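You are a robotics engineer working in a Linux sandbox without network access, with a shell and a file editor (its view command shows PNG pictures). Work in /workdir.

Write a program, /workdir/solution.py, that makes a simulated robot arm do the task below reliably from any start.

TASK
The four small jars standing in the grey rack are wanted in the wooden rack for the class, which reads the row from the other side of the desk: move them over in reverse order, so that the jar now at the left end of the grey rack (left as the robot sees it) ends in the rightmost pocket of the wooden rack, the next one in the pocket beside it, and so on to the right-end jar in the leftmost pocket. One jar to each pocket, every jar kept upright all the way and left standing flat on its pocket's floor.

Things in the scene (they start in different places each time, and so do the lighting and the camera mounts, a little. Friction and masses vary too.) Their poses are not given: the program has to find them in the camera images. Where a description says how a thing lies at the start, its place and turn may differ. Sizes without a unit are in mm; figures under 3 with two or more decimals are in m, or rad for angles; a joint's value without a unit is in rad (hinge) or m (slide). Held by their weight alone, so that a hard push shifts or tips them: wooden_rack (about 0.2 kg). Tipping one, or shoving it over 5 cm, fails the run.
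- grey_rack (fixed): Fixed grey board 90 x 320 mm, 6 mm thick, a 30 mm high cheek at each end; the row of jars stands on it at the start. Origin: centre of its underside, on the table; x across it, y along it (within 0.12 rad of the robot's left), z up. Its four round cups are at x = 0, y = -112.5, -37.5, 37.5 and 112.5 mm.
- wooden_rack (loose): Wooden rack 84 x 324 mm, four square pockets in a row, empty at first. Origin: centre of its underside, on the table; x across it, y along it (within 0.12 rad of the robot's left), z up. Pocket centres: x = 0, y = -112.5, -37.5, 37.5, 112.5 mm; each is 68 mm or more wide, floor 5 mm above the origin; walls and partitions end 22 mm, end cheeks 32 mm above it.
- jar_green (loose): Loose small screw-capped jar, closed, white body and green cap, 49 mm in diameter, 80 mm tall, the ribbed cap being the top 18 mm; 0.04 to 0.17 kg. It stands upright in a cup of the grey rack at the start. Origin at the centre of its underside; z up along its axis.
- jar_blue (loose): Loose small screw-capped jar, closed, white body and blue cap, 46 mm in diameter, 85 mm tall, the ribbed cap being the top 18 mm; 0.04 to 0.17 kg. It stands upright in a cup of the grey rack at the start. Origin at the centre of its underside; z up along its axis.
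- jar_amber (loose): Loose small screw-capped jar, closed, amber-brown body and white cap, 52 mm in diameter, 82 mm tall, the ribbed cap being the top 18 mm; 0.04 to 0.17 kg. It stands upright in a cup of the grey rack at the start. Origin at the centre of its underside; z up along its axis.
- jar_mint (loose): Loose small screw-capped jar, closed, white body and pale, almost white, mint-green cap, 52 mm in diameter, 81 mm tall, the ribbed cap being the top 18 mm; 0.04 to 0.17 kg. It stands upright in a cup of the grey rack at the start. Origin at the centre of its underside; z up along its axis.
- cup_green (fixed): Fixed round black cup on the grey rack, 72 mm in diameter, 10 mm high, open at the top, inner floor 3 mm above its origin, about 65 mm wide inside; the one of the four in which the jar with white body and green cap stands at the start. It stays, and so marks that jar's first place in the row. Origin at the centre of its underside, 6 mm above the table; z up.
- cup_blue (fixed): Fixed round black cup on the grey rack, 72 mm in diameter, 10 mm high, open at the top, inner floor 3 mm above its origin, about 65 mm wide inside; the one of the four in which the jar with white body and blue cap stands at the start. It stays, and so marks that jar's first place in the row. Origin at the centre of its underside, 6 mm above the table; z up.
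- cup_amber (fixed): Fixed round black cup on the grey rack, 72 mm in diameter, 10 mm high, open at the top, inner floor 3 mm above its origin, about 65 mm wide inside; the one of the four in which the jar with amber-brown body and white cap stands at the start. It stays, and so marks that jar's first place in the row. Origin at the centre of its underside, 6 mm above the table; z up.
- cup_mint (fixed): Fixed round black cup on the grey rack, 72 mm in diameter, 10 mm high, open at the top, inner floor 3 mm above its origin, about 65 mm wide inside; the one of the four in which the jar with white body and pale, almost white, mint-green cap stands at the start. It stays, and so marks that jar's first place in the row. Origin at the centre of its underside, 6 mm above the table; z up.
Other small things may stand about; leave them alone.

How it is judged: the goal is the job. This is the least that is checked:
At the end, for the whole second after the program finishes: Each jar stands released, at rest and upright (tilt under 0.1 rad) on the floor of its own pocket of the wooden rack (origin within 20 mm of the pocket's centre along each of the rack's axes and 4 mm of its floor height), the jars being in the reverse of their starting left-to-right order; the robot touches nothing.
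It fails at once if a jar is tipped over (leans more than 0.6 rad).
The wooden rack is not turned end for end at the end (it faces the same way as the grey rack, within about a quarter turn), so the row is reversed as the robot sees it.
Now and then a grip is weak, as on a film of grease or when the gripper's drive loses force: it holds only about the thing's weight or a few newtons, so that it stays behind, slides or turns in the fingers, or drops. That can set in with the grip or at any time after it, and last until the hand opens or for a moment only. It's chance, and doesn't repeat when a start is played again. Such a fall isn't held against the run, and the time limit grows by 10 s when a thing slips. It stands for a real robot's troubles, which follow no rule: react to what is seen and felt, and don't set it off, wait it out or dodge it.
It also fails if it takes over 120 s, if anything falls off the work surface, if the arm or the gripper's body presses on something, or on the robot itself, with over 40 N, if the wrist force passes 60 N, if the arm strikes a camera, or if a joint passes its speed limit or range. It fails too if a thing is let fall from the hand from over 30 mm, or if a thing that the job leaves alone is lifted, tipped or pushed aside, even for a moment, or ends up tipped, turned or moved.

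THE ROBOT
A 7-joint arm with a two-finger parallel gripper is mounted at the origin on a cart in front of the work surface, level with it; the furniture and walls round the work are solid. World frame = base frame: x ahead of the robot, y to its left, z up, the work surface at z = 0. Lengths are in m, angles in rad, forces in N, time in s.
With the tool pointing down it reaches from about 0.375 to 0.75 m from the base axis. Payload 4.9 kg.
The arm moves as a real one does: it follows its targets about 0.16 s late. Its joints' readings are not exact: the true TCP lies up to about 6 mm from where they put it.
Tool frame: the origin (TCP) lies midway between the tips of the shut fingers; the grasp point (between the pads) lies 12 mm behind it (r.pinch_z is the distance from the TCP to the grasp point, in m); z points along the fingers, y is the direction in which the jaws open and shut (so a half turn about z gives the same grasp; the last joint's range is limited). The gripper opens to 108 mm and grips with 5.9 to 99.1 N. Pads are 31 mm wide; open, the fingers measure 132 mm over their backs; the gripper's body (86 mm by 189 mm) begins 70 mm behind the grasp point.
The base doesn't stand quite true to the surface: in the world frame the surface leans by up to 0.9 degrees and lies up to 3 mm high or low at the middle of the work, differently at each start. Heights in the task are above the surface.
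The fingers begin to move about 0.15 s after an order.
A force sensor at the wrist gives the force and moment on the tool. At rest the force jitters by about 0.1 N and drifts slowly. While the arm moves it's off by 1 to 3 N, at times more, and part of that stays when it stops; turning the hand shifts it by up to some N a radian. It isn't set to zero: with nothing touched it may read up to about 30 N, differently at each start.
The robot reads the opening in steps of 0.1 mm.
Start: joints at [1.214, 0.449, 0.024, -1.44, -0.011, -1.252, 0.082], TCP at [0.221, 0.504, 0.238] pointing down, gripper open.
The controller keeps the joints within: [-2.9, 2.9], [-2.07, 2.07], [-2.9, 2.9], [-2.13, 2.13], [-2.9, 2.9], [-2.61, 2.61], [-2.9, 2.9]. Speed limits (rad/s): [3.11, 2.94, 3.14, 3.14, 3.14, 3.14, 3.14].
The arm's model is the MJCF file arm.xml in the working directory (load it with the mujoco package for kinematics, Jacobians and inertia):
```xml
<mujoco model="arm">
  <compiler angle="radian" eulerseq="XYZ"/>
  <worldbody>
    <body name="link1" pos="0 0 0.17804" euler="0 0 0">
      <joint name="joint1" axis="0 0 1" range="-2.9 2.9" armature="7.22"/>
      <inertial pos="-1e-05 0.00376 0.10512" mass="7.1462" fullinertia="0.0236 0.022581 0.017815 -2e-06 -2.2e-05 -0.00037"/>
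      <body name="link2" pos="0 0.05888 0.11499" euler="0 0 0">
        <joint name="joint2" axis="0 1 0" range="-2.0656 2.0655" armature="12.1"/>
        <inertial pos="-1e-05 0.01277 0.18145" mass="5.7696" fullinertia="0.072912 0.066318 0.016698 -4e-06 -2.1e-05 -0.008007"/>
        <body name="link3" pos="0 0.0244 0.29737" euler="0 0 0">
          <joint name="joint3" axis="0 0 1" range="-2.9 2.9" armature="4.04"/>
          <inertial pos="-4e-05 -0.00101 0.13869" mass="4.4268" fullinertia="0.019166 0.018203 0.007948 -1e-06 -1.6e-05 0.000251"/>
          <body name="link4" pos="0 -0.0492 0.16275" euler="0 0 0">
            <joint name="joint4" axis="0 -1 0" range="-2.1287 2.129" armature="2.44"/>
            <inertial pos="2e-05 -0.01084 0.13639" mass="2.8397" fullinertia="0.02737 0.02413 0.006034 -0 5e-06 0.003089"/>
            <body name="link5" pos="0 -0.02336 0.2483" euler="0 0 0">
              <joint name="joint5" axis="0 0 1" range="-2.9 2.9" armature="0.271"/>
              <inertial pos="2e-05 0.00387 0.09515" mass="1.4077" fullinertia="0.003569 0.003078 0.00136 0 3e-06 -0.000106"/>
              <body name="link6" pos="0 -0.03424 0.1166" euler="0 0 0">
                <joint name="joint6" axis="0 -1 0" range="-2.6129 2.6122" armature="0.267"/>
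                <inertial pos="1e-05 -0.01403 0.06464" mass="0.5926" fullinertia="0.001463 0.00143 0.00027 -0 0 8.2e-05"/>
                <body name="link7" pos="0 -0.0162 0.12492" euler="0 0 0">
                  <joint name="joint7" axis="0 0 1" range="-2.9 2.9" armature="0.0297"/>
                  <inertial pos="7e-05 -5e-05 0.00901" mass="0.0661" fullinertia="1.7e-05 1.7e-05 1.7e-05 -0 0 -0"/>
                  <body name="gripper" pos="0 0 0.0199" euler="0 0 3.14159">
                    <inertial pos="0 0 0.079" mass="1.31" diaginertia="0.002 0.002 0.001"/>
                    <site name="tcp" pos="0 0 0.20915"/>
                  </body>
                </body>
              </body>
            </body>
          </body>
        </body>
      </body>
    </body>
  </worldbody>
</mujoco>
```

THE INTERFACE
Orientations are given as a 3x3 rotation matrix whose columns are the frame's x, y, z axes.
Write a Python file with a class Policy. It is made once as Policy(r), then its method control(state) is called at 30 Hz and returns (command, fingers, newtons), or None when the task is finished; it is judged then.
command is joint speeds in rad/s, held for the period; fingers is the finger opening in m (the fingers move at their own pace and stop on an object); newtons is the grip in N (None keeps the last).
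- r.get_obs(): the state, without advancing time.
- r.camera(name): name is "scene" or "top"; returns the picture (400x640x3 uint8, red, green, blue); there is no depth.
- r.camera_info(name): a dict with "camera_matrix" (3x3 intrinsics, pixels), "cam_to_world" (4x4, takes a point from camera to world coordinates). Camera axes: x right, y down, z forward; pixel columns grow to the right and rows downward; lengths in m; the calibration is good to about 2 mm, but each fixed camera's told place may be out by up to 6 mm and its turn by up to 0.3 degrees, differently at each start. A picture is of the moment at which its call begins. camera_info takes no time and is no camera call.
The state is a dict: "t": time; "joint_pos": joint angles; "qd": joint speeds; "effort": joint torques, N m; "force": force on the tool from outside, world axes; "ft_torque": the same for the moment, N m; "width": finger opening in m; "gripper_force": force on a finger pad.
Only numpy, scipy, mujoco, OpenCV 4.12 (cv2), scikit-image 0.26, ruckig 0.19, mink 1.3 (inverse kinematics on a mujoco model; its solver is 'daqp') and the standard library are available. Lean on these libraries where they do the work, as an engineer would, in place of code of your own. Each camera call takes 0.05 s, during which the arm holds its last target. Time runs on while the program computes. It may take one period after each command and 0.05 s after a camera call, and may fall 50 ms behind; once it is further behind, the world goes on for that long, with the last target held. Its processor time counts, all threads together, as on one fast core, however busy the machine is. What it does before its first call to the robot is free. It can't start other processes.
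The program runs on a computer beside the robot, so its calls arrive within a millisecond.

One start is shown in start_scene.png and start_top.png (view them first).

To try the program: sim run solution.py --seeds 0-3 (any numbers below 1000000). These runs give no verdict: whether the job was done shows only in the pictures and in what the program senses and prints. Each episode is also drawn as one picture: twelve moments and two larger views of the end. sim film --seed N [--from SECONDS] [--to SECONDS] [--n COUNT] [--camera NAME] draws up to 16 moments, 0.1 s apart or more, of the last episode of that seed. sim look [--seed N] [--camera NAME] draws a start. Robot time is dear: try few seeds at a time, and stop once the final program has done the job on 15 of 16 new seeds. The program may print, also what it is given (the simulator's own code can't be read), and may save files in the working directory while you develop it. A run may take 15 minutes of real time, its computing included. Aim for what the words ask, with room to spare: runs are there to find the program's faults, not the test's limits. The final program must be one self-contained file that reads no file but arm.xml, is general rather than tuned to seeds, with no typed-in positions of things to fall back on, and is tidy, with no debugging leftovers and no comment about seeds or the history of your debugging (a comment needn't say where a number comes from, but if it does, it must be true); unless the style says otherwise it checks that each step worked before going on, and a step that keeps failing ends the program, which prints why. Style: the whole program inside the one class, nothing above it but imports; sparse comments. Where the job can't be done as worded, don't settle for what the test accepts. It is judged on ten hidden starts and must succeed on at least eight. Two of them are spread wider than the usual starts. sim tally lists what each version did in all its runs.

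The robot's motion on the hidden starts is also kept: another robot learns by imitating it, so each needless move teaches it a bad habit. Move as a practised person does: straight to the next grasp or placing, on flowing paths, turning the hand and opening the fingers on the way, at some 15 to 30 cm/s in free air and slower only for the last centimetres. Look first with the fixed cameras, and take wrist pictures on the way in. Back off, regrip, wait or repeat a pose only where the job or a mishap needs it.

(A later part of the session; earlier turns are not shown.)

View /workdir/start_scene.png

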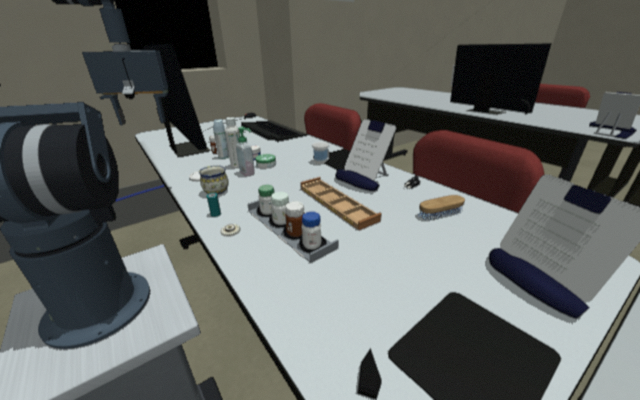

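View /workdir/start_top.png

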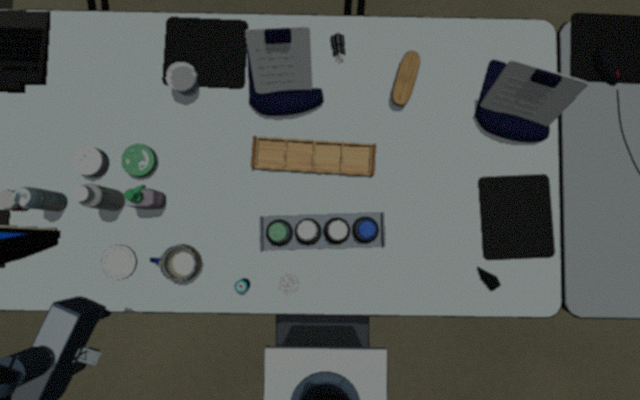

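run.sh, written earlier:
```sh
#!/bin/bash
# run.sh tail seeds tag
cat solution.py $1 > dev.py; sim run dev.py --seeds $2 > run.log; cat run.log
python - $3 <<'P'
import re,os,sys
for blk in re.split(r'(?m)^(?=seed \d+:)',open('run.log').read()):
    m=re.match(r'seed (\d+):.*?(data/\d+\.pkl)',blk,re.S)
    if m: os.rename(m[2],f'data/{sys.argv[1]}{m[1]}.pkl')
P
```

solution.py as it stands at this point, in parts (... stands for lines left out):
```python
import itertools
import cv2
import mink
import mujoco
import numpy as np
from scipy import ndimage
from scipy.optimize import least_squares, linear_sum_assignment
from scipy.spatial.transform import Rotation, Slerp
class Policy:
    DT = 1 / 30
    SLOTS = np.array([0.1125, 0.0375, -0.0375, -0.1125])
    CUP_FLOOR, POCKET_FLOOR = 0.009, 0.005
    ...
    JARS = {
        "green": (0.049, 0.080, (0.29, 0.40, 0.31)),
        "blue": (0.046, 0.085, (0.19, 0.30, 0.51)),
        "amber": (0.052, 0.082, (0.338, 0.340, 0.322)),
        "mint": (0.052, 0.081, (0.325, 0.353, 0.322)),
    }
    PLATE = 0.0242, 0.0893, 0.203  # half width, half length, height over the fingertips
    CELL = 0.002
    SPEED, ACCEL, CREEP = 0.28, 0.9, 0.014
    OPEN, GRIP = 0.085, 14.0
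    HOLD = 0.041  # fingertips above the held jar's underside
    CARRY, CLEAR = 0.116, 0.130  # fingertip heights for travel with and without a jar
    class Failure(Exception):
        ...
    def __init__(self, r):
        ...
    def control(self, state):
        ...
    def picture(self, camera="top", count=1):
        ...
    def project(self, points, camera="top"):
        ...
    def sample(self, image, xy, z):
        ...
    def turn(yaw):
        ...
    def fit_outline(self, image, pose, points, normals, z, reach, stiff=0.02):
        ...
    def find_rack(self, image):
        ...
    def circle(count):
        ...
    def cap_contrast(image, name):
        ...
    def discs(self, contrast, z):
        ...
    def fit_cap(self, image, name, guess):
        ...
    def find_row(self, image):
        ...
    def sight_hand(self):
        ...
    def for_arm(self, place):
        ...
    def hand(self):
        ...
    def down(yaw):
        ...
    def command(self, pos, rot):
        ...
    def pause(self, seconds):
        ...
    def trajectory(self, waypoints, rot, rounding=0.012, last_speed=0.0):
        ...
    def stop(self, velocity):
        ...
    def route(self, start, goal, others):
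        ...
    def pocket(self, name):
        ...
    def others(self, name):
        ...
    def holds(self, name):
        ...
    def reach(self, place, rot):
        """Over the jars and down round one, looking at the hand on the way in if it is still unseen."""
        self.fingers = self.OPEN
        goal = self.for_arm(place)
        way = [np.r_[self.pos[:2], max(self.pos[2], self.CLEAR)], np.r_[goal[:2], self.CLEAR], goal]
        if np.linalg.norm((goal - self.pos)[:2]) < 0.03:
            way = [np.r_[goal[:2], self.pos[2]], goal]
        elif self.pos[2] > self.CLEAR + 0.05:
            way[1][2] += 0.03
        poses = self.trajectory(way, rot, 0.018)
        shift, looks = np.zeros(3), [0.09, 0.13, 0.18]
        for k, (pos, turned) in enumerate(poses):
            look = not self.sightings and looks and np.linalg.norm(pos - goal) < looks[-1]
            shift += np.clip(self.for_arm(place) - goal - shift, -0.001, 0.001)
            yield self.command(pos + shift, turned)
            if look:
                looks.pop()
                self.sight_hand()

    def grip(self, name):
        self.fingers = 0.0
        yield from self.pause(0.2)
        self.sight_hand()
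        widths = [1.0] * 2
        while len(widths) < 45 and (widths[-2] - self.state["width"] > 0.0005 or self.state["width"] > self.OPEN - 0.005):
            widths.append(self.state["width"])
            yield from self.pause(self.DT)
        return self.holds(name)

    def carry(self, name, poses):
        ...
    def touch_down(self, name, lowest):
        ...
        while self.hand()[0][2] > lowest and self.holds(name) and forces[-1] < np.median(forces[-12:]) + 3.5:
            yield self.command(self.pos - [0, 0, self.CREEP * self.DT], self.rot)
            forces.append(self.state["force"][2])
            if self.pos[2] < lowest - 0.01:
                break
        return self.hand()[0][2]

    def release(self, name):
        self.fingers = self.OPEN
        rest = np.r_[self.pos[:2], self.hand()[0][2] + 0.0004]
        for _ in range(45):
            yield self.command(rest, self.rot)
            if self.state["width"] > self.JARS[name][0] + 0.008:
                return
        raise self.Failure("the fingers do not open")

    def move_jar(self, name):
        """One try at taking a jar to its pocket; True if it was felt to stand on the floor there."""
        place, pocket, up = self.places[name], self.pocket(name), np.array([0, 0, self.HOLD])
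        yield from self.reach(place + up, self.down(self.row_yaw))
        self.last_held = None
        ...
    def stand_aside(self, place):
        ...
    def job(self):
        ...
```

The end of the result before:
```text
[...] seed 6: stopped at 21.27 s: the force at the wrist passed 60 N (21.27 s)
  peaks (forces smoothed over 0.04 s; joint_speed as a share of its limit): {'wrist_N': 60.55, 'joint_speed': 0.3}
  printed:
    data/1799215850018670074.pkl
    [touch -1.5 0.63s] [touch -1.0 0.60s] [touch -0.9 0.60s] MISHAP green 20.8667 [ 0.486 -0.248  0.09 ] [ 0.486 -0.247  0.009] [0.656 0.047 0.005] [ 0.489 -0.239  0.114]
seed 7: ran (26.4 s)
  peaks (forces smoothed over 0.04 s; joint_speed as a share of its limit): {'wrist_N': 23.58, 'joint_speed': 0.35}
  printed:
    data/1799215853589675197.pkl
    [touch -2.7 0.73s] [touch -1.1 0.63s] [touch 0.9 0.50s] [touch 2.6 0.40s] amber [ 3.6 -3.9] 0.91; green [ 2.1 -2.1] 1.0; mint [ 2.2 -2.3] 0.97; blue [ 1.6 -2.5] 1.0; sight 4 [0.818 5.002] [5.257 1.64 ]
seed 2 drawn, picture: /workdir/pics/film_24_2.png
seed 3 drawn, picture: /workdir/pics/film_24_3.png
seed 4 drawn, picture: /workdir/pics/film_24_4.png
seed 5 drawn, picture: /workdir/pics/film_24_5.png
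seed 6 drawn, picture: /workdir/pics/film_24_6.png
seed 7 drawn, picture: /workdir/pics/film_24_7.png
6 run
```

```bash
cd /workdir; cat > lg.py <<'E'
import pickle,sys,numpy as np
np.set_printoptions(suppress=True)
e=pickle.load(open(f'data/{sys.argv[1]}.pkl','rb'))
for l in e['log'][::int(sys.argv[4]) if len(sys.argv)>4 else 1]:
    if float(sys.argv[2])<l['t']<float(sys.argv[3]): print('%.3f'%l['t'],l['cmd']*1000//1,(l['hand']*1000).round(1),(l['force']-e['log'][0]['force']).round(1),round(l['width']*1e3,1),round(l['gripper_force'],1))
E
python lg.py f5 2.7 7.5 2; sim film --seed 4 --from 19.2 --to 20.4 --n 12
```

```text
2.742 [664.  96. 143.] [650.8 107.6 161.1] [ 0.9 -0.2  0.5] 85.0 0.0
2.808 [665.  94. 129.] [657.4 101.4 156.3] [ 1.  -0.6  1.1] 85.0 0.0
2.875 [666.  94. 113.] [661.8  97.1 149. ] [ 0.3 -0.8  1.2] 85.0 0.0
2.942 [666.  94.  98.] [665.   95.4 138.5] [ 1.3 -0.9  0.8] 85.0 0.0
3.008 [666.  94.  85.] [666.3  94.9 124.9] [ 0.8 -1.   0.5] 85.0 0.0
3.075 [666.  94.  74.] [666.3  94.7 110. ] [-0.   0.2 -0.7] 85.0 0.0
3.142 [666.  94.  65.] [666.1  94.6  96.1] [-0.2 -1.1 -0.3] 85.0 0.0
3.208 [666.  94.  58.] [665.9  94.7  83.8] [ 0.5 -0.6  0.4] 85.0 0.0
3.275 [666.  94.  53.] [665.8  94.9  73.5] [-0.6  0.1  0.2] 85.0 0.0
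3.342 [666.  94.  50.] [665.9  95.   65.2] [-0.3 -0.1 -0.4] 85.0 0.0
3.408 [666.  94.  49.] [666.   95.   58.9] [-0.5 -0.1 -0.7] 85.0 0.0
3.475 [666.  94.  49.] [666.1  94.8  54.7] [-0.3 -0.2 -0.9] 85.0 0.0
3.542 [666.  94.  49.] [666.2  94.6  52.4] [ 0.2 -0.3 -0.6] 85.0 0.0
3.608 [666.  94.  49.] [666.4  94.5  51.6] [-0.1 -0.2 -0.2] 84.5 0.0
3.725 [666.  94.  49.] [666.7  94.6  51.4] [ 0.2 -0.2  0.2] 72.8 0.0
3.792 [666.  94.  49.] [666.7  94.6  51.4] [ 0.1 -0.4 -0.1] 64.3 0.0
3.858 [666.  94.  49.] [666.7  94.7  51.2] [ 0.  -0.4  0. ] 55.5 0.0
3.925 [666.  94.  49.] [666.6  94.7  51.1] [-1.3 -0.4  2.5] 47.5 14.3
3.992 [666.  94.  50.] [666.7  94.7  51.1] [-0.6  0.   3.7] 47.5 14.0
4.058 [666.  94.  54.] [666.7  94.7  51.1] [-0.6 -0.2  3.8] 47.5 14.0
4.125 [666.  94.  62.] [666.6  94.7  51.1] [1.  0.  2.8] 47.5 14.0
4.192 [666.  94.  73.] [665.5  94.5  51.9] [-0.2 -0.2 -2.1] 47.5 14.0
4.258 [666.  94.  86.] [664.6  94.4  56.2] [ 0.2  0.5 -2.5] 47.5 14.0
4.325 [665.  94.  97.] [664.9  94.4  65.4] [ 0.1 -0.1 -1.7] 47.5 14.0
4.392 [664.  94. 105.] [665.8  94.4  77.6] [ 0.6 -0.2 -0.5] 47.5 14.0
4.458 [660.  93. 111.] [666.5  94.4  89.9] [0.6 1.  0.1] 47.5 14.0
4.525 [654.  92. 114.] [666.   94.3 100.1] [ 0.1 -0.2  0.1] 47.5 14.0
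4.592 [643.  89. 115.] [664.   94.2 107.5] [ 1.4 -0.2  0.1] 47.5 14.0
4.658 [629.  84. 115.] [658.9  93.2 112.1] [ 1.9  0.3 -0.5] 47.5 14.0
4.725 [613.  75. 115.] [650.1  91.1 114.1] [ 1.3  0.5 -0.6] 47.5 14.0
4.792 [598.  65. 115.] [638.2  87.5 114.9] [ 0.2  0.4 -1.4] 47.5 14.0
4.858 [584.  53. 115.] [623.9  81.7 115.4] [-0.5  1.7 -0.8] 47.5 14.0
4.925 [572.  39. 115.] [609.1  73.1 116.2] [-0.4  1.3 -2. ] 47.5 14.0
4.992 [560.  25. 115.] [595.   62.4 117. ] [-1.1  0.7 -1.4] 47.5 14.0
5.058 [551.  10. 115.] [581.9  49.8 117.4] [-0.2  1.1 -0.9] 47.5 14.0
5.125 [543.  -5. 115.] [569.9  35.8 117.6] [ 0.6  0.8 -0.6] 47.5 14.0
5.192 [536. -18. 115.] [559.1  21.  117.7] [ 0.3 -0.1 -0.9] 47.5 14.0
5.258 [531. -29. 115.] [549.9   6.4 117.7] [ 0.  -0.2 -1. ] 47.5 14.0
5.325 [528. -39. 115.] [542.4  -7.4 117.7] [ 0.4 -0.2 -1.2] 47.5 14.0
5.392 [525. -47. 114.] [536.3 -19.9 117.6] [ 0.1 -0.1 -2. ] 47.5 14.0
5.458 [523. -52. 110.] [531.6 -30.9 117.3] [-0.1 -0.2 -1.7] 47.5 14.0
5.525 [522. -55. 102.] [528.2 -40.1 116.2] [ 0.  -0.8 -0.6] 47.5 14.0
5.592 [522. -55.  91.] [525.9 -47.  113.5] [ 0.4 -0.8 -0.7] 47.5 14.0
5.658 [522. -56.  79.] [524.7 -51.4 108.5] [-0.6 -1.1 -0. ] 47.5 14.0
5.725 [522. -56.  70.] [524.1 -53.6  99.9] [0.5 0.3 0.2] 47.5 14.0
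5.792 [522. -56.  62.] [523.3 -54.3  89. ] [ 0.1 -0.6 -0.6] 47.5 14.0
5.858 [522. -56.  56.] [522.6 -54.3  78.2] [ 0.  -0.3 -0.7] 47.5 14.0
5.925 [522. -56.  52.] [522.2 -54.3  68.9] [-0.3 -0.3 -1.6] 47.5 14.0
5.992 [522. -56.  51.] [522.  -54.3  61.6] [ 0.1 -0.2 -1.3] 47.5 14.0
6.058 [522. -56.  50.] [522.  -54.4  56.5] [ 0.4 -0.3 -1.7] 47.5 14.0
6.125 [522. -56.  49.] [522.1 -54.6  53.4] [ 0.1  0.  -1.7] 47.5 14.0
6.192 [522. -56.  48.] [522.3 -54.8  51.8] [-0.1 -0.4 -1.2] 47.5 14.0
6.258 [522. -56.  47.] [522.6 -54.9  50.8] [ 0.1 -0.1 -1.2] 47.5 14.0
6.325 [522. -56.  46.] [522.8 -55.   50. ] [-0.2 -0.1 -1. ] 47.5 14.0
6.392 [522. -56.  45.] [522.8 -55.   49. ] [ 0. -0. -1.] 47.5 14.0
6.458 [522. -56.  44.] [522.7 -55.   47.9] [ 0.3  0.1 -1.1] 47.5 14.0
6.525 [522. -56.  43.] [522.6 -55.1  46.8] [ 0.3 -0.  -1.1] 47.5 14.0
6.592 [522. -56.  42.] [522.5 -55.1  45.8] [ 0.1  0.  -1. ] 47.5 14.0
6.658 [522. -56.  45.] [522.6 -55.1  44.9] [-2.   1.3 18.3] 47.5 14.0
6.725 [522. -56.  45.] [522.6 -55.1  44.8] [-3.5  2.4 25.5] 47.5 14.0
6.792 [522. -56.  45.] [522.6 -55.1  45. ] [-1.5  1.2 11.9] 47.5 14.0
6.858 [522. -56.  45.] [522.6 -55.1  45. ] [ 0.1 -0.3 -0.1] 50.3 0.0
6.925 [522. -56.  46.] [522.4 -55.2  45. ] [ 0.3 -0.3 -0. ] 57.6 0.0
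6.992 [522. -56.  49.] [522.2 -55.2  45. ] [ 0.3 -0.1 -0.2] 66.0 0.0
7.058 [522. -56.  57.] [521.7 -55.1  45.4] [ 0.1 -0.1 -0.5] 74.7 0.0
7.125 [522. -56.  69.] [521.1 -55.1  47.5] [-0.3 -0.5 -1. ] 82.1 0.0
7.192 [522. -56.  84.] [521.  -55.2  52.9] [-0.3  0.1 -1. ] 84.3 0.0
7.258 [522. -55.  98.] [521.2 -55.3  62.4] [ 0.1 -0.9 -0.9] 84.8 0.0
7.325 [523. -55. 109.] [521.7 -55.3  75.1] [-0.1 -0.2  0.1] 85.0 0.0
7.392 [525. -54. 119.] [522.5 -55.3  89.1] [ 0.7 -1.4  0.1] 85.0 0.0
7.458 [530. -51. 124.] [523.7 -55.2 102.2] [ 0.2 -0.8  0.7] 85.0 0.0
picture: /workdir/pics/part_0_4.png
```

```bash
cd /workdir; python - <<'E'
s=open('solution.py').read()
s=s.replace('''        self.fingers = 0.0
        yield from self.pause(0.2)
        self.sight_hand()
        widths = [1.0] * 2
        while len(widths) < 45 and (widths[-2] - self.state["width"] > 0.0005 or self.state["width"] > self.OPEN - 0.005):
            widths.append(self.state["width"])
            yield from self.pause(self.DT)
''','''        self.fingers = self.JARS[name][0] - 0.020
        yield from self.pause(0.2)
        self.sight_hand()
        for _ in range(18):
            if self.holds(name) and self.state["gripper_force"] > 0.7 * self.GRIP:
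                break
            yield from self.pause(self.DT)
''')
s=s.replace('''            way = [np.r_[goal[:2], self.pos[2]], goal]
''','''            way = [np.r_[goal[:2], self.pos[2]], goal]
            yield from self.open_to(self.OPEN - 0.025)
''')
s=s.replace('''    def release(self, name):
        self.fingers = self.OPEN
        rest = np.r_[self.pos[:2], self.hand()[0][2] + 0.0004]
        for _ in range(45):
            yield self.command(rest, self.rot)
            if self.state["width"] > self.JARS[name][0] + 0.008:
                return
        raise self.Failure("the fingers do not open")
''','''    def open_to(self, width):
        self.fingers = self.OPEN
        for _ in range(60):
            if self.state["width"] > width:
                return
            yield from self.pause(self.DT)
        raise self.Failure("the fingers do not open")

    def release(self, name):
        self.pos = np.r_[self.pos[:2], self.hand()[0][2] + 0.001]
        yield from self.open_to(self.JARS[name][0] + 0.003)
''')
open('solution.py','w').write(s)
E
sed -i 's/len(s.log)%150==0/len(s.log)%150==0 and False/' log.tail
cat >> log.tail <<'E'
    def stop(s,v):
        print('\nLOSS'); 
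        for l in s.log[-24::2]: print('  %.2f'%l['t'],(l['hand']*1e3).round(),(l['force']-s.log[0]['force']).round(1),round(l['width']*1e3,1),round(l['gripper_force'],1))
        yield from Base.stop(s,v)
E
./run.sh log.tail 8-17 f
```

```text
seed 8: ran (28.65 s)
  peaks (forces smoothed over 0.04 s; joint_speed as a share of its limit): {'wrist_N': 20.65, 'joint_speed': 0.31}
  printed:
    
    LOSS
      2.83 [456. 159.  52.] [ 0.5 -0.1 -0.2] 85.0 0.0
      2.90 [456. 159.  51.] [ 0.   0.1 -0.2] 82.1 0.0
      3.02 [456. 159.  51.] [ 0.2 -0.   0. ] 68.6 0.0
      3.08 [456. 160.  51.] [ 0.3 -0.1  0.1] 59.9 0.0
      3.15 [456. 160.  51.] [0.4 0.2 0.5] 51.1 0.2
      3.22 [456. 160.  51.] [-0.1  0.3  5.9] 50.2 14.0
      3.28 [456. 160.  51.] [ 0.1 -0.   5.9] 50.2 14.0
      3.35 [455. 159.  51.] [ 1.   0.2 -1.3] 49.0 7.6
      3.42 [454. 159.  54.] [-0.2  0.  -1.3] 49.1 2.5
      3.48 [454. 159.  61.] [-0.3  0.2 -1.3] 48.6 0.8
      3.55 [455. 159.  71.] [-0.1  0.4 -1. ] 48.6 2.3
      3.62 [455. 159.  83.] [-0.1  0.1  0.5] 48.5 2.3
    MISHAP mint 3.7833 [0.456 0.16  0.089] [0.454 0.162 0.009] [ 0.596 -0.244  0.005] [0.464 0.158 0.114]
    [touch -6.0 0.97s] [touch 0.1 0.53s] [touch -0.1 0.53s] [touch -0.4 0.57s] mint [ 2.8 -1.9] 0.94; amber [2.5 0.1] 0.91; blue [0.6 1.6] 1.0; green [-0.4  0.4] 1.0; sight 6 [-0.347  1.25 ] [2.722 2.052]
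    data/1799216561111485600.pkl
seed 9: ran (25.77 s)
  peaks (forces smoothed over 0.04 s; joint_speed as a share of its limit): {'wrist_N': 25.96, 'joint_speed': 0.29}
  printed:
    [touch 3.8 0.30s] [touch 3.1 0.33s] [touch 2.3 0.40s] [touch 1.7 0.43s] blue [3.3 2.2] 1.0; mint [ 2.4 -0.9] 0.97; amber [ 2.1 -0.7] 0.97; green [1.5 0.1] 1.0; sight 5 [7.184 6.205] [2.493 2.287]
    data/1799216543823506946.pkl
seed 10: ran (27.85 s)
  peaks (forces smoothed over 0.04 s; joint_speed as a share of its limit): {'wrist_N': 19.96, 'joint_speed': 0.33}
  printed:
    [touch -2.0 0.67s] [touch -1.3 0.63s] [touch -0.4 0.57s] 
    LOSS
      19.52 [ 505. -271.   51.] [-0.2 -0.2 -0.2] 85.0 0.0
      19.58 [ 505. -271.   51.] [-0.  -0.3 -0.1] 82.1 0.0
      19.70 [ 506. -271.   51.] [-0.1 -0.2  0. ] 68.6 0.0
      19.77 [ 506. -271.   51.] [-0.1 -0.2 -0. ] 59.9 0.0
      19.83 [ 505. -271.   51.] [-0.1 -0.3  0.4] 51.1 0.1
      19.90 [ 505. -271.   51.] [-0.2  0.3  3.8] 49.8 14.0
      19.97 [ 505. -271.   51.] [-0.2  0.2  3.8] 49.8 14.0
      20.03 [ 505. -271.   51.] [ 0.1 -0.6 -0.9] 49.1 13.1
      20.10 [ 504. -270.   54.] [-0.4  0.1 -2.8] 49.0 7.0
      20.17 [ 503. -270.   61.] [-0.5  0.1 -2.8] 48.7 6.5
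      20.23 [ 504. -271.   72.] [-0.8 -0.  -0.9] 48.5 6.7
      20.30 [ 505. -271.   84.] [ 0.   0.2 -0.9] 48.3 6.6
    MISHAP mint 20.4667 [ 0.505 -0.271  0.09 ] [ 0.505 -0.27   0.009] [ 0.651 -0.044  0.005] [ 0.507 -0.263  0.114]
    [touch 0.3 0.53s] amber [ 1.3 -0.5] 1.0; green [-0.2  2.1] 0.97; blue [-0.2  0.9] 1.0; mint [0.8 0.2] 0.88; sight 6 [1.474 4.925] [1.526 1.37 ]
    data/1799216544990412616.pkl
seed 11: ran (26.53 s, 0.1 s of it while the program computed)
  peaks (forces smoothed over 0.04 s; joint_speed as a share of its limit): {'wrist_N': 18.39, 'joint_speed': 0.3}
  printed:
    [touch 1.8 0.43s] [touch -3.3 0.77s] [touch -3.7 0.80s] [touch 0.0 0.53s] blue [-0.2  2.2] 1.0; amber [-1.4  0. ] 1.0; green [-2.5  1.5] 1.0; mint [-1.3  2.6] 1.0; sight 5 [-5.782  3.001] [4.134 0.882]
    data/1799216557359403114.pkl
seed 12: ran (30.18 s, 0.05 s of it while the program computed)
  peaks (forces smoothed over 0.04 s; joint_speed as a share of its limit): {'wrist_N': 27.34, 'joint_speed': 0.29}
  printed:
    [touch -1.8 0.67s] [touch -2.8 0.73s] [touch -3.7 0.80s] [touch -4.4 0.83s] mint [ 0.8 -0.2] 0.94; amber [-0.1 -1. ] 0.97; blue [-0.5 -0. ] 1.0; green [-0.8  0.3] 0.97; sight 3 [0.954 6.593] [1.006 1.253]
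    data/1799216572498969512.pkl
seed 13: ran (27.91 s, 0.06 s of it while the program computed)
  peaks (forces smoothed over 0.04 s; joint_speed as a share of its limit): {'wrist_N': 28.49, 'joint_speed': 0.34}
  printed:
    [touch 1.7 0.43s] [touch 2.2 0.40s] [touch 2.4 0.40s] 
    LOSS
      19.84 [651.  23.  51.] [-0.   0.  -0.1] 85.0 0.0
      19.91 [651.  23.  51.] [0.  0.1 0. ] 82.1 0.0
      20.02 [651.  23.  51.] [-0.   0.1  0.2] 68.6 0.0
      20.09 [651.  23.  51.] [ 0.1 -0.   0.3] 59.9 0.0
      20.16 [651.  23.  51.] [ 0.  -0.   0.3] 51.1 0.0
      20.23 [651.  23.  51.] [-0.4  0.4  4.3] 47.4 14.0
      20.29 [651.  23.  51.] [-0.3  0.4  4. ] 47.4 14.0
      20.36 [651.  23.  51.] [ 0.7  0.1 -2.3] 47.4 14.0
      20.43 [649.  23.  53.] [ 0.1 -0.7 -3. ] 46.7 13.7
      20.49 [649.  23.  60.] [ 0.9 -0.4 -2.1] 46.1 13.8
      20.56 [650.  22.  72.] [ 1.  -0.1 -2.3] 46.2 14.0
      20.62 [651.  22.  84.] [ 0.2 -0.1 -1.6] 45.8 14.0
    MISHAP green 20.7917 [0.651 0.022 0.09 ] [0.651 0.022 0.009] [0.455 0.238 0.005] [0.645 0.03  0.114]
    [touch 3.0 0.37s] mint [ 3.2 -1.5] 0.91; amber [ 2.  -1.4] 0.97; blue [ 0.8 -1.5] 1.0; green [ 0.9 -1.6] 0.94; sight 6 [4.963 6.811] [3.797 1.829]
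    data/1799216586963758273.pkl
seed 14: ran (27.58 s, 0.05 s of it while the program computed)
  peaks (forces smoothed over 0.04 s; joint_speed as a share of its limit): {'wrist_N': 28.3, 'joint_speed': 0.3}
  printed:
    [touch -3.7 0.80s] [touch -0.1 0.57s] [touch -1.1 0.63s] [touch -2.2 0.70s] mint [ 2.6 -4.5] 0.94; blue [ 1.8 -1.7] 1.0; amber [ 1.3 -0.6] 0.97; green [ 0.9 -0.4] 1.0; sight 2 [-0.319 10.847] [1.351 1.326]
    data/1799216590012099468.pkl
seed 15: ran (29.02 s, 0.06 s of it while the program computed)
  peaks (forces smoothed over 0.04 s; joint_speed as a share of its limit): {'wrist_N': 19.49, 'joint_speed': 0.26}
  printed:
    [touch -5.4 0.90s] [touch -3.6 0.77s] [touch -2.0 0.67s] [touch -0.1 0.53s] blue [4.4 2.5] 1.0; mint [ 3.3 -0.1] 1.0; green [1.2 0.8] 1.0; amber [0.8 0.7] 0.97; sight 5 [-1.308  6.722] [3.438 3.111]
    data/1799216600150238241.pkl
seed 16: ran (25.53 s)
  peaks (forces smoothed over 0.04 s; joint_speed as a share of its limit): {'wrist_N': 27.25, 'joint_speed': 0.26}
  printed:
    [touch 1.9 0.43s] [touch 0.9 0.50s] [touch 0.0 0.57s] [touch -0.7 0.60s] green [ 0.6 -0.5] 1.0; blue [-0.  -0.4] 1.0; amber [ 0.3 -0.3] 0.97; mint [-0.2  0.6] 1.0; sight 5 [-1.387  0.12 ] [2.802 0.701]
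    data/1799216602572471064.pkl
seed 17: ran (24.8 s)
  peaks (forces smoothed over 0.04 s; joint_speed as a share of its limit): {'wrist_N': 17.91, 'joint_speed': 0.28}
  printed:
    [touch -1.0 0.60s] [touch 0.7 0.50s] [touch 2.3 0.40s] [touch 4.2 0.27s] amber [ 1.6 -0.9] 0.88; mint [ 0.6 -0.1] 0.91; blue [0.2 1.4] 1.0; green [-0.6  0.4] 0.97; sight 5 [-4.341  6.536] [2.193 1.067]
    data/1799216613731145241.pkl
seed 8 drawn, picture: /workdir/pics/film_34_8.png
seed 9 drawn, picture: /workdir/pics/film_34_9.png
seed 10 drawn, picture: /workdir/pics/film_34_10.png
seed 11 drawn, picture: /workdir/pics/film_34_11.png
seed 12 drawn, picture: /workdir/pics/film_34_12.png
seed 13 drawn, picture: /workdir/pics/film_34_13.png
seed 14 drawn, picture: /workdir/pics/film_34_14.png
seed 15 drawn, picture: /workdir/pics/film_34_15.png
seed 16 drawn, picture: /workdir/pics/film_34_16.png
seed 17 drawn, picture: /workdir/pics/film_34_17.png
10 run
```

```bash
cd /workdir; python - <<'E'
import pickle,numpy as np,itertools
for sd in [2,5,7]+list(range(8,18)):
    L=pickle.load(open(f'data/f{sd}.pkl','rb'))['log']; o=[]
    for k,g in itertools.groupby(L,lambda l:l['fingers']<.06):
        g=list(g)
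        if k:
            i=next(i for i,l in enumerate(g) if l['gripper_force']>9.8); g=g[i:-1]
            w=np.array([l['width'] for l in g])*1e3; f=np.array([l['gripper_force'] for l in g]); fz=np.array([l['force'][2] for l in g])[12:-2]
            o.append('%.1f %.1f d%.1f f%.0f z%.1f'%(w[0],w[2],w[2]-w[2:].min(),f[2:].min(),fz.max()-np.median(fz) if len(fz) else 0))
    print(sd,' | '.join(o))
E
python lg.py f8 3.5 6.2 2; sim film --seed 8 --from 3.2 --to 5.6 --n 12
```

```text
2 44.4 44.4 d0.1 f8 z0.9 | 50.6 50.6 d0.0 f14 z1.5 | 47.4 47.4 d0.0 f14 z1.4 | 49.6 49.6 d0.0 f14 z1.1
5 47.5 47.5 d0.0 f14 z1.3 | 44.3 44.3 d0.0 f14 z1.4 | 50.5 50.5 d0.0 f14 z1.3 | 49.9 49.9 d0.0 f14 z1.7
7 50.0 50.0 d0.0 f14 z1.5 | 47.3 47.3 d0.0 f14 z1.0 | 50.6 50.6 d0.0 f14 z1.3 | 44.9 44.9 d0.0 f14 z1.1
8 50.2 50.2 d1.7 f1 z0.0 | 48.9 48.9 d0.0 f12 z2.0 | 50.0 50.0 d0.0 f14 z1.3 | 44.4 44.4 d0.0 f14 z1.8 | 47.4 47.3 d0.0 f14 z1.0
9 44.7 44.7 d0.0 f14 z1.4 | 50.6 50.6 d0.1 f14 z2.1 | 50.2 50.2 d0.0 f14 z1.5 | 47.1 47.1 d0.0 f14 z1.6
10 48.7 48.7 d0.0 f14 z1.4 | 47.1 47.1 d0.0 f14 z1.7 | 44.5 44.5 d0.1 f14 z1.3 | 49.8 49.8 d1.5 f7 z0.0 | 48.9 48.9 d0.0 f14 z1.2
11 44.7 44.7 d0.0 f14 z1.3 | 50.2 50.2 d1.6 f14 z2.3 | 47.3 47.3 d0.7 f14 z2.6 | 50.4 50.4 d0.0 f14 z1.2
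12 50.0 50.0 d0.0 f14 z1.3 | 49.8 49.8 d0.0 f14 z1.7 | 44.8 44.7 d0.0 f14 z1.3 | 47.4 47.4 d0.0 f14 z1.1
13 50.6 50.6 d0.1 f14 z1.1 | 49.9 49.9 d0.1 f14 z1.7 | 44.6 44.6 d0.0 f14 z1.2 | 47.5 47.4 d1.6 f14 z0.0 | 46.7 46.7 d0.0 f14 z1.6
14 49.9 49.9 d0.2 f8 z1.8 | 43.9 43.9 d0.0 f14 z1.2 | 50.0 50.0 d0.0 f14 z1.4 | 46.7 46.7 d0.0 f14 z1.5
15 44.7 44.7 d0.0 f14 z1.1 | 50.5 50.5 d0.0 f14 z1.5 | 46.4 46.4 d0.0 f14 z1.6 | 50.1 50.1 d0.0 f14 z1.8
16 46.7 46.7 d0.0 f14 z1.4 | 44.9 44.9 d0.0 f14 z1.2 | 49.9 49.9 d0.0 f14 z1.4 | 50.1 50.1 d0.0 f14 z1.2
17 50.6 50.6 d0.0 f14 z1.4 | 50.0 50.0 d0.0 f14 z1.2 | 43.7 43.7 d0.0 f14 z1.4 | 47.0 47.0 d0.0 f14 z1.5
3.517 [455. 159.  97.] [454.3 158.9  65.8] [-0.2 -0.1 -1.8] 48.6 2.3
3.583 [457. 159. 106.] [454.9 159.2  77.5] [-0.3  0.   0. ] 48.6 2.3
3.650 [460. 158. 111.] [455.7 159.5  89.3] [-0.  -0.1  0.9] 47.8 0.7
3.717 [463. 157. 113.] [457.1 159.7  99.6] [-0.2  0.1  1.1] 36.1 0.0
3.783 [463. 157. 113.] [459.6 159.5 107.4] [ 0.5 -0.   1.4] 33.0 0.0
3.850 [463. 157. 113.] [462.4 159.  111.7] [ 1.2 -0.3  0.7] 32.9 0.0
3.917 [463. 157. 113.] [463.6 158.5 113.1] [0.7 0.4 0. ] 38.6 0.0
3.983 [463. 157. 113.] [463.5 158.1 113.3] [ 0.3  0.2 -0. ] 46.7 0.0
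4.050 [463. 157. 113.] [463.4 158.1 113.2] [ 0.1  0.2 -0. ] 55.3 0.0
4.117 [463. 157. 113.] [463.4 158.1 113.2] [ 0.2  0.1 -0.2] 64.0 0.0
4.183 [461. 158. 110.] [463.4 158.1 113.3] [ 0.2  0.2 -0.1] 72.8 0.0
4.250 [457. 160. 104.] [463.5 158.  113.3] [ 0.4 -0.   0.3] 81.0 0.0
4.317 [454. 161.  94.] [462.9 158.3 112. ] [ 1.1 -0.1  0.8] 84.0 0.0
4.383 [454. 161.  82.] [460.5 159.3 108. ] [0.1 0.7 1. ] 84.8 0.0
4.450 [454. 161.  72.] [457.7 160.6 100.7] [ 0.4 -0.1  1.1] 84.9 0.0
4.517 [454. 161.  64.] [455.7 161.5  90.8] [-0.3  0.2  0.4] 85.0 0.0
4.583 [454. 161.  58.] [454.5 161.8  80.3] [ 0.4 -0.1  0.3] 85.0 0.0
4.650 [454. 161.  53.] [453.8 161.7  70.8] [ 0.2  0.2 -0.4] 85.0 0.0
4.717 [454. 161.  50.] [453.5 161.5  62.9] [-0.1  0.  -0.9] 85.0 0.0
4.783 [454. 161.  49.] [453.5 161.3  57.1] [ 0.3  0.3 -1. ] 85.0 0.0
4.850 [454. 161.  49.] [453.7 161.3  53.3] [ 0.5  0.3 -0.2] 85.0 0.0
4.917 [454. 161.  49.] [453.9 161.3  51.3] [ 0.2  0.2 -0.3] 85.0 0.0
4.983 [454. 161.  49.] [454.1 161.4  50.7] [0.1 0.1 0.1] 84.5 0.0
5.100 [454. 161.  49.] [454.5 161.5  50.6] [0.2 0.  0.3] 72.8 0.0
5.167 [454. 161.  49.] [454.5 161.6  50.6] [0.2 0.1 0.2] 64.3 0.0
5.233 [454. 161.  49.] [454.5 161.7  50.5] [0.2 0.1 0.1] 55.5 0.0
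5.300 [454. 161.  50.] [454.5 161.7  50.5] [-0.3 -0.1  3.2] 48.9 14.0
5.367 [454. 161.  54.] [454.5 161.7  50.5] [-0.7 -0.1  4.2] 48.9 14.0
5.433 [454. 161.  62.] [454.4 161.7  50.5] [1.1 0.3 0.4] 48.9 14.0
5.500 [454. 161.  74.] [453.  161.1  51.7] [ 0.1  0.  -2.2] 48.9 12.8
5.567 [454. 161.  86.] [452.4 160.8  56.6] [-0.2  0.3 -2.5] 48.9 11.8
5.633 [454. 161.  97.] [452.9 160.9  65.9] [ 0.  -0.2 -1.2] 48.9 11.7
5.700 [455. 161. 106.] [453.6 161.1  77.6] [ 0.1 -0.  -1.8] 48.9 11.7
5.767 [459. 160. 111.] [454.5 161.3  89.4] [ 0.1  0.1 -0.8] 48.9 11.7
5.833 [466. 158. 114.] [455.8 161.4  99.7] [ 0.   0.7 -0.2] 48.9 11.7
5.900 [477. 156. 115.] [458.4 161.  107.6] [-0.6  0.4 -0. ] 48.9 11.7
5.967 [492. 151. 115.] [463.5 160.2 113. ] [-0.9 -0.3 -0.4] 48.9 11.7
6.033 [509. 144. 115.] [472.1 158.4 116.2] [-0.9  0.  -0.4] 48.9 11.7
6.100 [525. 135. 115.] [484.1 155.3 117.5] [-1.2  0.4  0.1] 48.9 11.7
6.167 [539. 123. 115.] [498.8 150.1 117.6] [ 0.2  1.3 -0.7] 48.9 11.7
picture: /workdir/pics/part_1_8.png
```

```bash
cd /workdir; python lg.py f11 9.5 19.5 2 | awk '$NF>0'; echo; python lg.py f8 7.8 9.2 2
```

View /workdir/pics/part_1_8.png

```text
9.533 [576. -52. 115.] [537.2 -67.2 117.3] [-1.1 -0.3 -1.1] 48.6 14.0
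9.600 [594. -46. 115.] [550.4 -62.3 118.2] [-1.1 -0.1 -0.6] 48.6 14.0
9.667 [609. -42. 115.] [566.  -56.4 118.1] [ 0.2 -0.2 -1.5] 48.6 14.0
9.733 [624. -40. 115.] [582.6 -50.5 117.8] [ 0.   0.6 -1. ] 48.6 14.0
9.800 [636. -37. 115.] [598.9 -45.5 117.2] [ 0.  -0.5 -1. ] 48.6 14.0
9.867 [646. -36. 115.] [613.8 -41.7 116.8] [ 0.5  0.2 -0.3] 48.6 14.0
9.933 [655. -34. 114.] [627.2 -38.5 116.3] [ 0.1 -0.2 -0.5] 48.6 14.0
10.000 [660. -34. 110.] [638.9 -36.1 115.9] [ 0.8  0.8 -1. ] 48.6 14.0
10.067 [663. -33. 103.] [648.8 -34.6 114.8] [ 1.1 -0.1  0. ] 48.6 14.0
10.133 [664. -33.  91.] [656.2 -33.8 112.3] [1.3 0.3 0.2] 48.6 14.0
10.200 [664. -33.  79.] [660.8 -33.2 107. ] [ 0.8 -0.3  0. ] 48.6 14.0
10.267 [664. -33.  70.] [663.1 -32.9  98.5] [ 1.2 -0.3 -0.2] 48.6 14.0
10.333 [664. -33.  62.] [664.2 -32.9  88.2] [ 0.4  0.  -1.3] 48.6 14.0
10.400 [664. -33.  56.] [664.1 -32.8  77.6] [ 0.3 -0.3 -1.3] 48.6 14.0
10.467 [664. -33.  52.] [663.9 -32.7  68.5] [ 0.5  0.5 -1.8] 48.6 14.0
10.533 [664. -33.  51.] [663.9 -32.6  61.4] [ 0.5  0.3 -1.8] 48.6 14.0
10.600 [664. -33.  50.] [664.  -32.6  56.3] [ 0.3 -0.3 -1.6] 48.6 14.0
10.667 [664. -33.  49.] [664.2 -32.5  53.2] [-0.  -0.1 -1.2] 48.6 14.0
10.733 [664. -33.  48.] [664.4 -32.5  51.6] [ 0.2 -0.3 -1.3] 48.6 14.0
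10.800 [664. -33.  47.] [664.7 -32.5  50.7] [-0.3 -0.2  1.4] 48.6 14.0
10.867 [664. -33.  46.] [664.9 -32.5  50. ] [-0.4 -0.1  1.6] 48.6 14.0
10.933 [664. -33.  45.] [665.  -32.4  49. ] [-0.  -0.2  1.5] 48.6 14.0
11.000 [664. -33.  44.] [665.  -32.5  47.9] [ 0.2 -0.1  1.6] 48.6 14.0
11.067 [664. -33.  43.] [665.  -32.5  46.8] [ 0.3 -0.2  1.7] 48.6 14.0
11.133 [664. -33.  42.] [664.9 -32.5  45.7] [ 0.5 -0.1  1.4] 48.6 14.0
11.200 [664. -33.  41.] [664.8 -32.6  44.6] [ 0.4 -0.2  1.4] 48.6 14.0
11.267 [664. -33.  40.] [664.7 -32.6  43.6] [ 0.7 -0.3  1.4] 48.6 14.0
11.333 [664. -33.  43.] [664.7 -32.6  42.7] [-1.7  1.2 15.3] 48.6 14.0
11.400 [664. -33.  43.] [664.7 -32.6  42.7] [-2.4  1.5 19.8] 48.6 14.0
11.467 [664. -33.  43.] [664.7 -32.6  42.7] [-0.8  0.5  8. ] 48.6 14.0
14.117 [ 504. -145.   51.] [ 505.4 -145.    50.6] [0.  0.6 5.2] 47.3 14.0
14.183 [ 504. -145.   57.] [ 505.4 -145.    50.6] [-0.   0.3  5.1] 47.3 14.0
14.250 [ 504. -145.   67.] [ 504.8 -144.9   50.9] [ 0.4 -0.  -1.8] 47.3 14.0
14.317 [ 504. -145.   80.] [ 503.4 -144.6   53.6] [-0.3  0.  -3. ] 47.3 14.0
14.383 [ 504. -145.   92.] [ 503.3 -144.7   60.7] [-0.4 -0.5 -3.1] 47.3 14.0
14.450 [ 505. -145.  102.] [ 503.9 -145.    71.5] [-0.   0.3 -1.4] 47.3 14.0
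14.517 [ 506. -143.  109.] [ 504.8 -145.2   83.7] [ 0.2 -0.6 -0.8] 47.3 14.0
14.583 [ 509. -138.  113.] [ 505.5 -145.2   94.9] [-0.1 -0.6 -0.2] 47.3 14.0
14.650 [ 514. -130.  115.] [ 506.5 -144.4  104. ] [-0.4 -0.5  0.1] 47.3 14.0
14.717 [ 521. -119.  115.] [ 508.5 -141.6  110.4] [-0.6 -0.3 -0.3] 47.3 14.0
14.783 [ 530. -104.  115.] [ 512.2 -135.7  114. ] [-0.5 -1.  -1.1] 47.3 14.0
14.850 [539. -88. 115.] [ 517.9 -126.2  115.9] [-0.9 -0.  -0.4] 47.3 14.0
14.917 [548. -72. 115.] [ 525.5 -113.3  116.5] [ 0.2 -0.9 -0.7] 47.3 14.0
14.983 [557. -55. 115.] [534.1 -98.2 116.5] [ 0.5 -0.5 -1. ] 47.3 14.0
15.050 [565. -39. 115.] [543.  -82.1 116.3] [-0.1 -0.3 -0.8] 47.3 14.0
15.117 [573. -22. 115.] [551.7 -65.8 116.2] [ 0.2 -0.1 -0.7] 47.3 14.0
15.183 [582.  -6. 115.] [560.2 -49.3 116.1] [-0.3 -0.3 -1.2] 47.3 14.0
15.250 [592.   9. 115.] [568.5 -32.7 116.1] [-0.4  0.4 -1.6] 47.3 14.0
15.317 [603.  21. 115.] [576.9 -16.2 116.2] [-0.1 -0.1 -1.2] 47.3 14.0
15.383 [616.  29. 115.] [586.   -0.3 116.4] [-0.7  0.8 -1.5] 47.3 14.0
15.450 [629.  34. 115.] [596.2  13.7 116.6] [-0.6  0.  -1.4] 47.3 14.0
15.517 [642.  37. 115.] [607.9  24.7 116.7] [-0.9  1.3 -1.5] 47.3 14.0
15.583 [652.  39. 115.] [620.8  32.5 116.7] [-0.   1.2 -0.4] 47.3 14.0
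15.650 [661.  40. 114.] [633.5  37.3 116.2] [ 1.3  1.1 -0.4] 47.3 14.0
15.717 [667.  41. 110.] [644.9  40.3 115.5] [ 0.5 -0.2 -0.3] 47.3 14.0
15.783 [670.  42. 103.] [654.6  42.3 114.1] [ 0.8 -0.4  0.1] 47.3 14.0
15.850 [670.  42.  91.] [662.3  43.3 111.4] [ 0.5 -0.1  0.4] 47.3 14.0
15.917 [671.  42.  80.] [667.1  43.5 106.3] [ 0.8 -0.3  0. ] 47.3 14.0
15.983 [671.  42.  70.] [669.4  43.4  98. ] [ 0.7  0.1 -0.8] 47.3 14.0
16.050 [671.  42.  62.] [670.7  43.   87.9] [ 1.   0.4 -0.5] 47.3 14.0
16.117 [671.  42.  56.] [670.7  42.7  77.5] [ 0.3 -0.  -1.9] 47.3 14.0
16.183 [671.  42.  52.] [670.5  42.5  68.5] [ 0.3  0.4 -1.3] 47.3 14.0
16.250 [671.  42.  51.] [670.6  42.5  61.4] [ 0.4 -0.5 -2. ] 47.3 14.0
16.317 [671.  42.  50.] [670.7  42.5  56.3] [ 0.2 -0.  -1.4] 47.3 14.0
16.383 [671.  42.  49.] [670.9  42.6  53.2] [ 0.3 -0.1 -1.5] 47.3 14.0
16.450 [671.  42.  48.] [671.1  42.6  51.6] [-0.1  0.2 -1.4] 47.3 14.0
16.517 [671.  42.  47.] [671.4  42.7  50.6] [ 0.  -0.2 -0.9] 47.3 14.0
16.583 [671.  42.  46.] [671.5  42.7  49.8] [ 0.1 -0.2 -1.1] 47.3 14.0
16.650 [671.  42.  45.] [671.5  42.7  48.8] [-0.4 -0.   1.4] 46.6 14.0
16.717 [671.  42.  44.] [671.5  42.6  47.9] [-0.7  0.   1.8] 46.7 14.0
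16.783 [671.  42.  43.] [671.5  42.6  46.9] [-0.5 -0.2  1.4] 46.7 14.0
16.850 [671.  42.  42.] [671.5  42.5  45.8] [-0.   0.1  1.7] 46.7 14.0
16.917 [671.  42.  41.] [671.5  42.5  44.7] [0.1 0.2 1.5] 46.7 14.0
16.983 [671.  42.  40.] [671.5  42.5  43.6] [ 0.5 -0.1  1.3] 46.7 14.0
17.050 [671.  42.  39.] [671.5  42.4  42.6] [ 0.3 -0.1  1.5] 46.7 14.0
17.117 [671.  42.  43.] [671.5  42.3  42.2] [-2.6  2.5 19.7] 46.7 14.0
17.183 [671.  42.  43.] [671.5  42.3  42.3] [-2.   1.9 15.7] 46.7 14.0

7.833 [ 596. -244.   85.] [ 594.2 -237.8  110.4] [ 0.3 -0.5  0.8] 48.9 11.7
7.900 [ 596. -244.   75.] [ 595.4 -241.3  103.5] [-0.2 -0.3 -0.5] 48.9 11.7
7.967 [ 596. -244.   66.] [ 596.5 -243.1   93.9] [ 0.4 -0.4  0.1] 48.9 11.7
8.033 [ 596. -244.   59.] [ 596.3 -243.2   82.8] [ 0.   0.3 -1. ] 48.9 11.7
8.100 [ 596. -244.   54.] [ 595.9 -243.1   72.6] [-0.4  0.6 -1. ] 48.9 11.7
8.167 [ 596. -244.   51.] [ 595.7 -243.1   64.3] [-0.3 -0.3 -1.1] 48.9 11.7
8.233 [ 596. -244.   50.] [ 595.8 -243.1   58.2] [-0.3  0.1 -1.2] 48.9 11.7
8.300 [ 596. -244.   49.] [ 596.  -243.1   54.2] [ 0.5  0.2 -1.3] 48.9 11.7
8.367 [ 596. -244.   48.] [ 596.2 -243.1   52. ] [ 0.2  0.4 -1.4] 48.9 11.7
8.433 [ 596. -244.   47.] [ 596.5 -243.3   50.9] [ 0.3  0.3 -0.8] 48.9 11.7
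8.500 [ 596. -244.   46.] [ 596.7 -243.4   50. ] [ 0.1  0.3 -0.8] 48.9 11.7
8.567 [ 596. -244.   45.] [ 596.6 -243.6   49.1] [-0.1  0.  -0.8] 48.9 11.7
8.633 [ 596. -244.   44.] [ 596.6 -243.8   48.1] [ 0.2  0.2 -0.4] 48.9 11.7
8.700 [ 596. -244.   44.] [ 596.5 -243.8   47. ] [ 0.3  0.2 -0.7] 48.9 11.7
8.767 [ 596. -244.   43.] [ 596.4 -243.9   46. ] [0.1 0.5 1.4] 48.9 11.7
8.833 [ 596. -244.   42.] [ 596.4 -244.    45. ] [-0.1  0.5  1.1] 48.9 11.7
8.900 [ 596. -244.   41.] [ 596.4 -244.    44.1] [0.4 0.6 1. ] 48.9 11.7
8.967 [ 596. -244.   40.] [ 596.4 -244.    43.1] [0.8 0.3 1.3] 48.9 11.7
9.033 [ 596. -244.   39.] [ 596.4 -244.    42.1] [1.  0.2 1. ] 48.9 11.7
9.100 [ 596. -244.   38.] [ 596.4 -244.    41.1] [ 0.9 -0.1  1.2] 48.9 11.7
9.167 [ 596. -244.   37.] [ 596.4 -244.    40.1] [0.9 0.  1.2] 48.9 11.7
```

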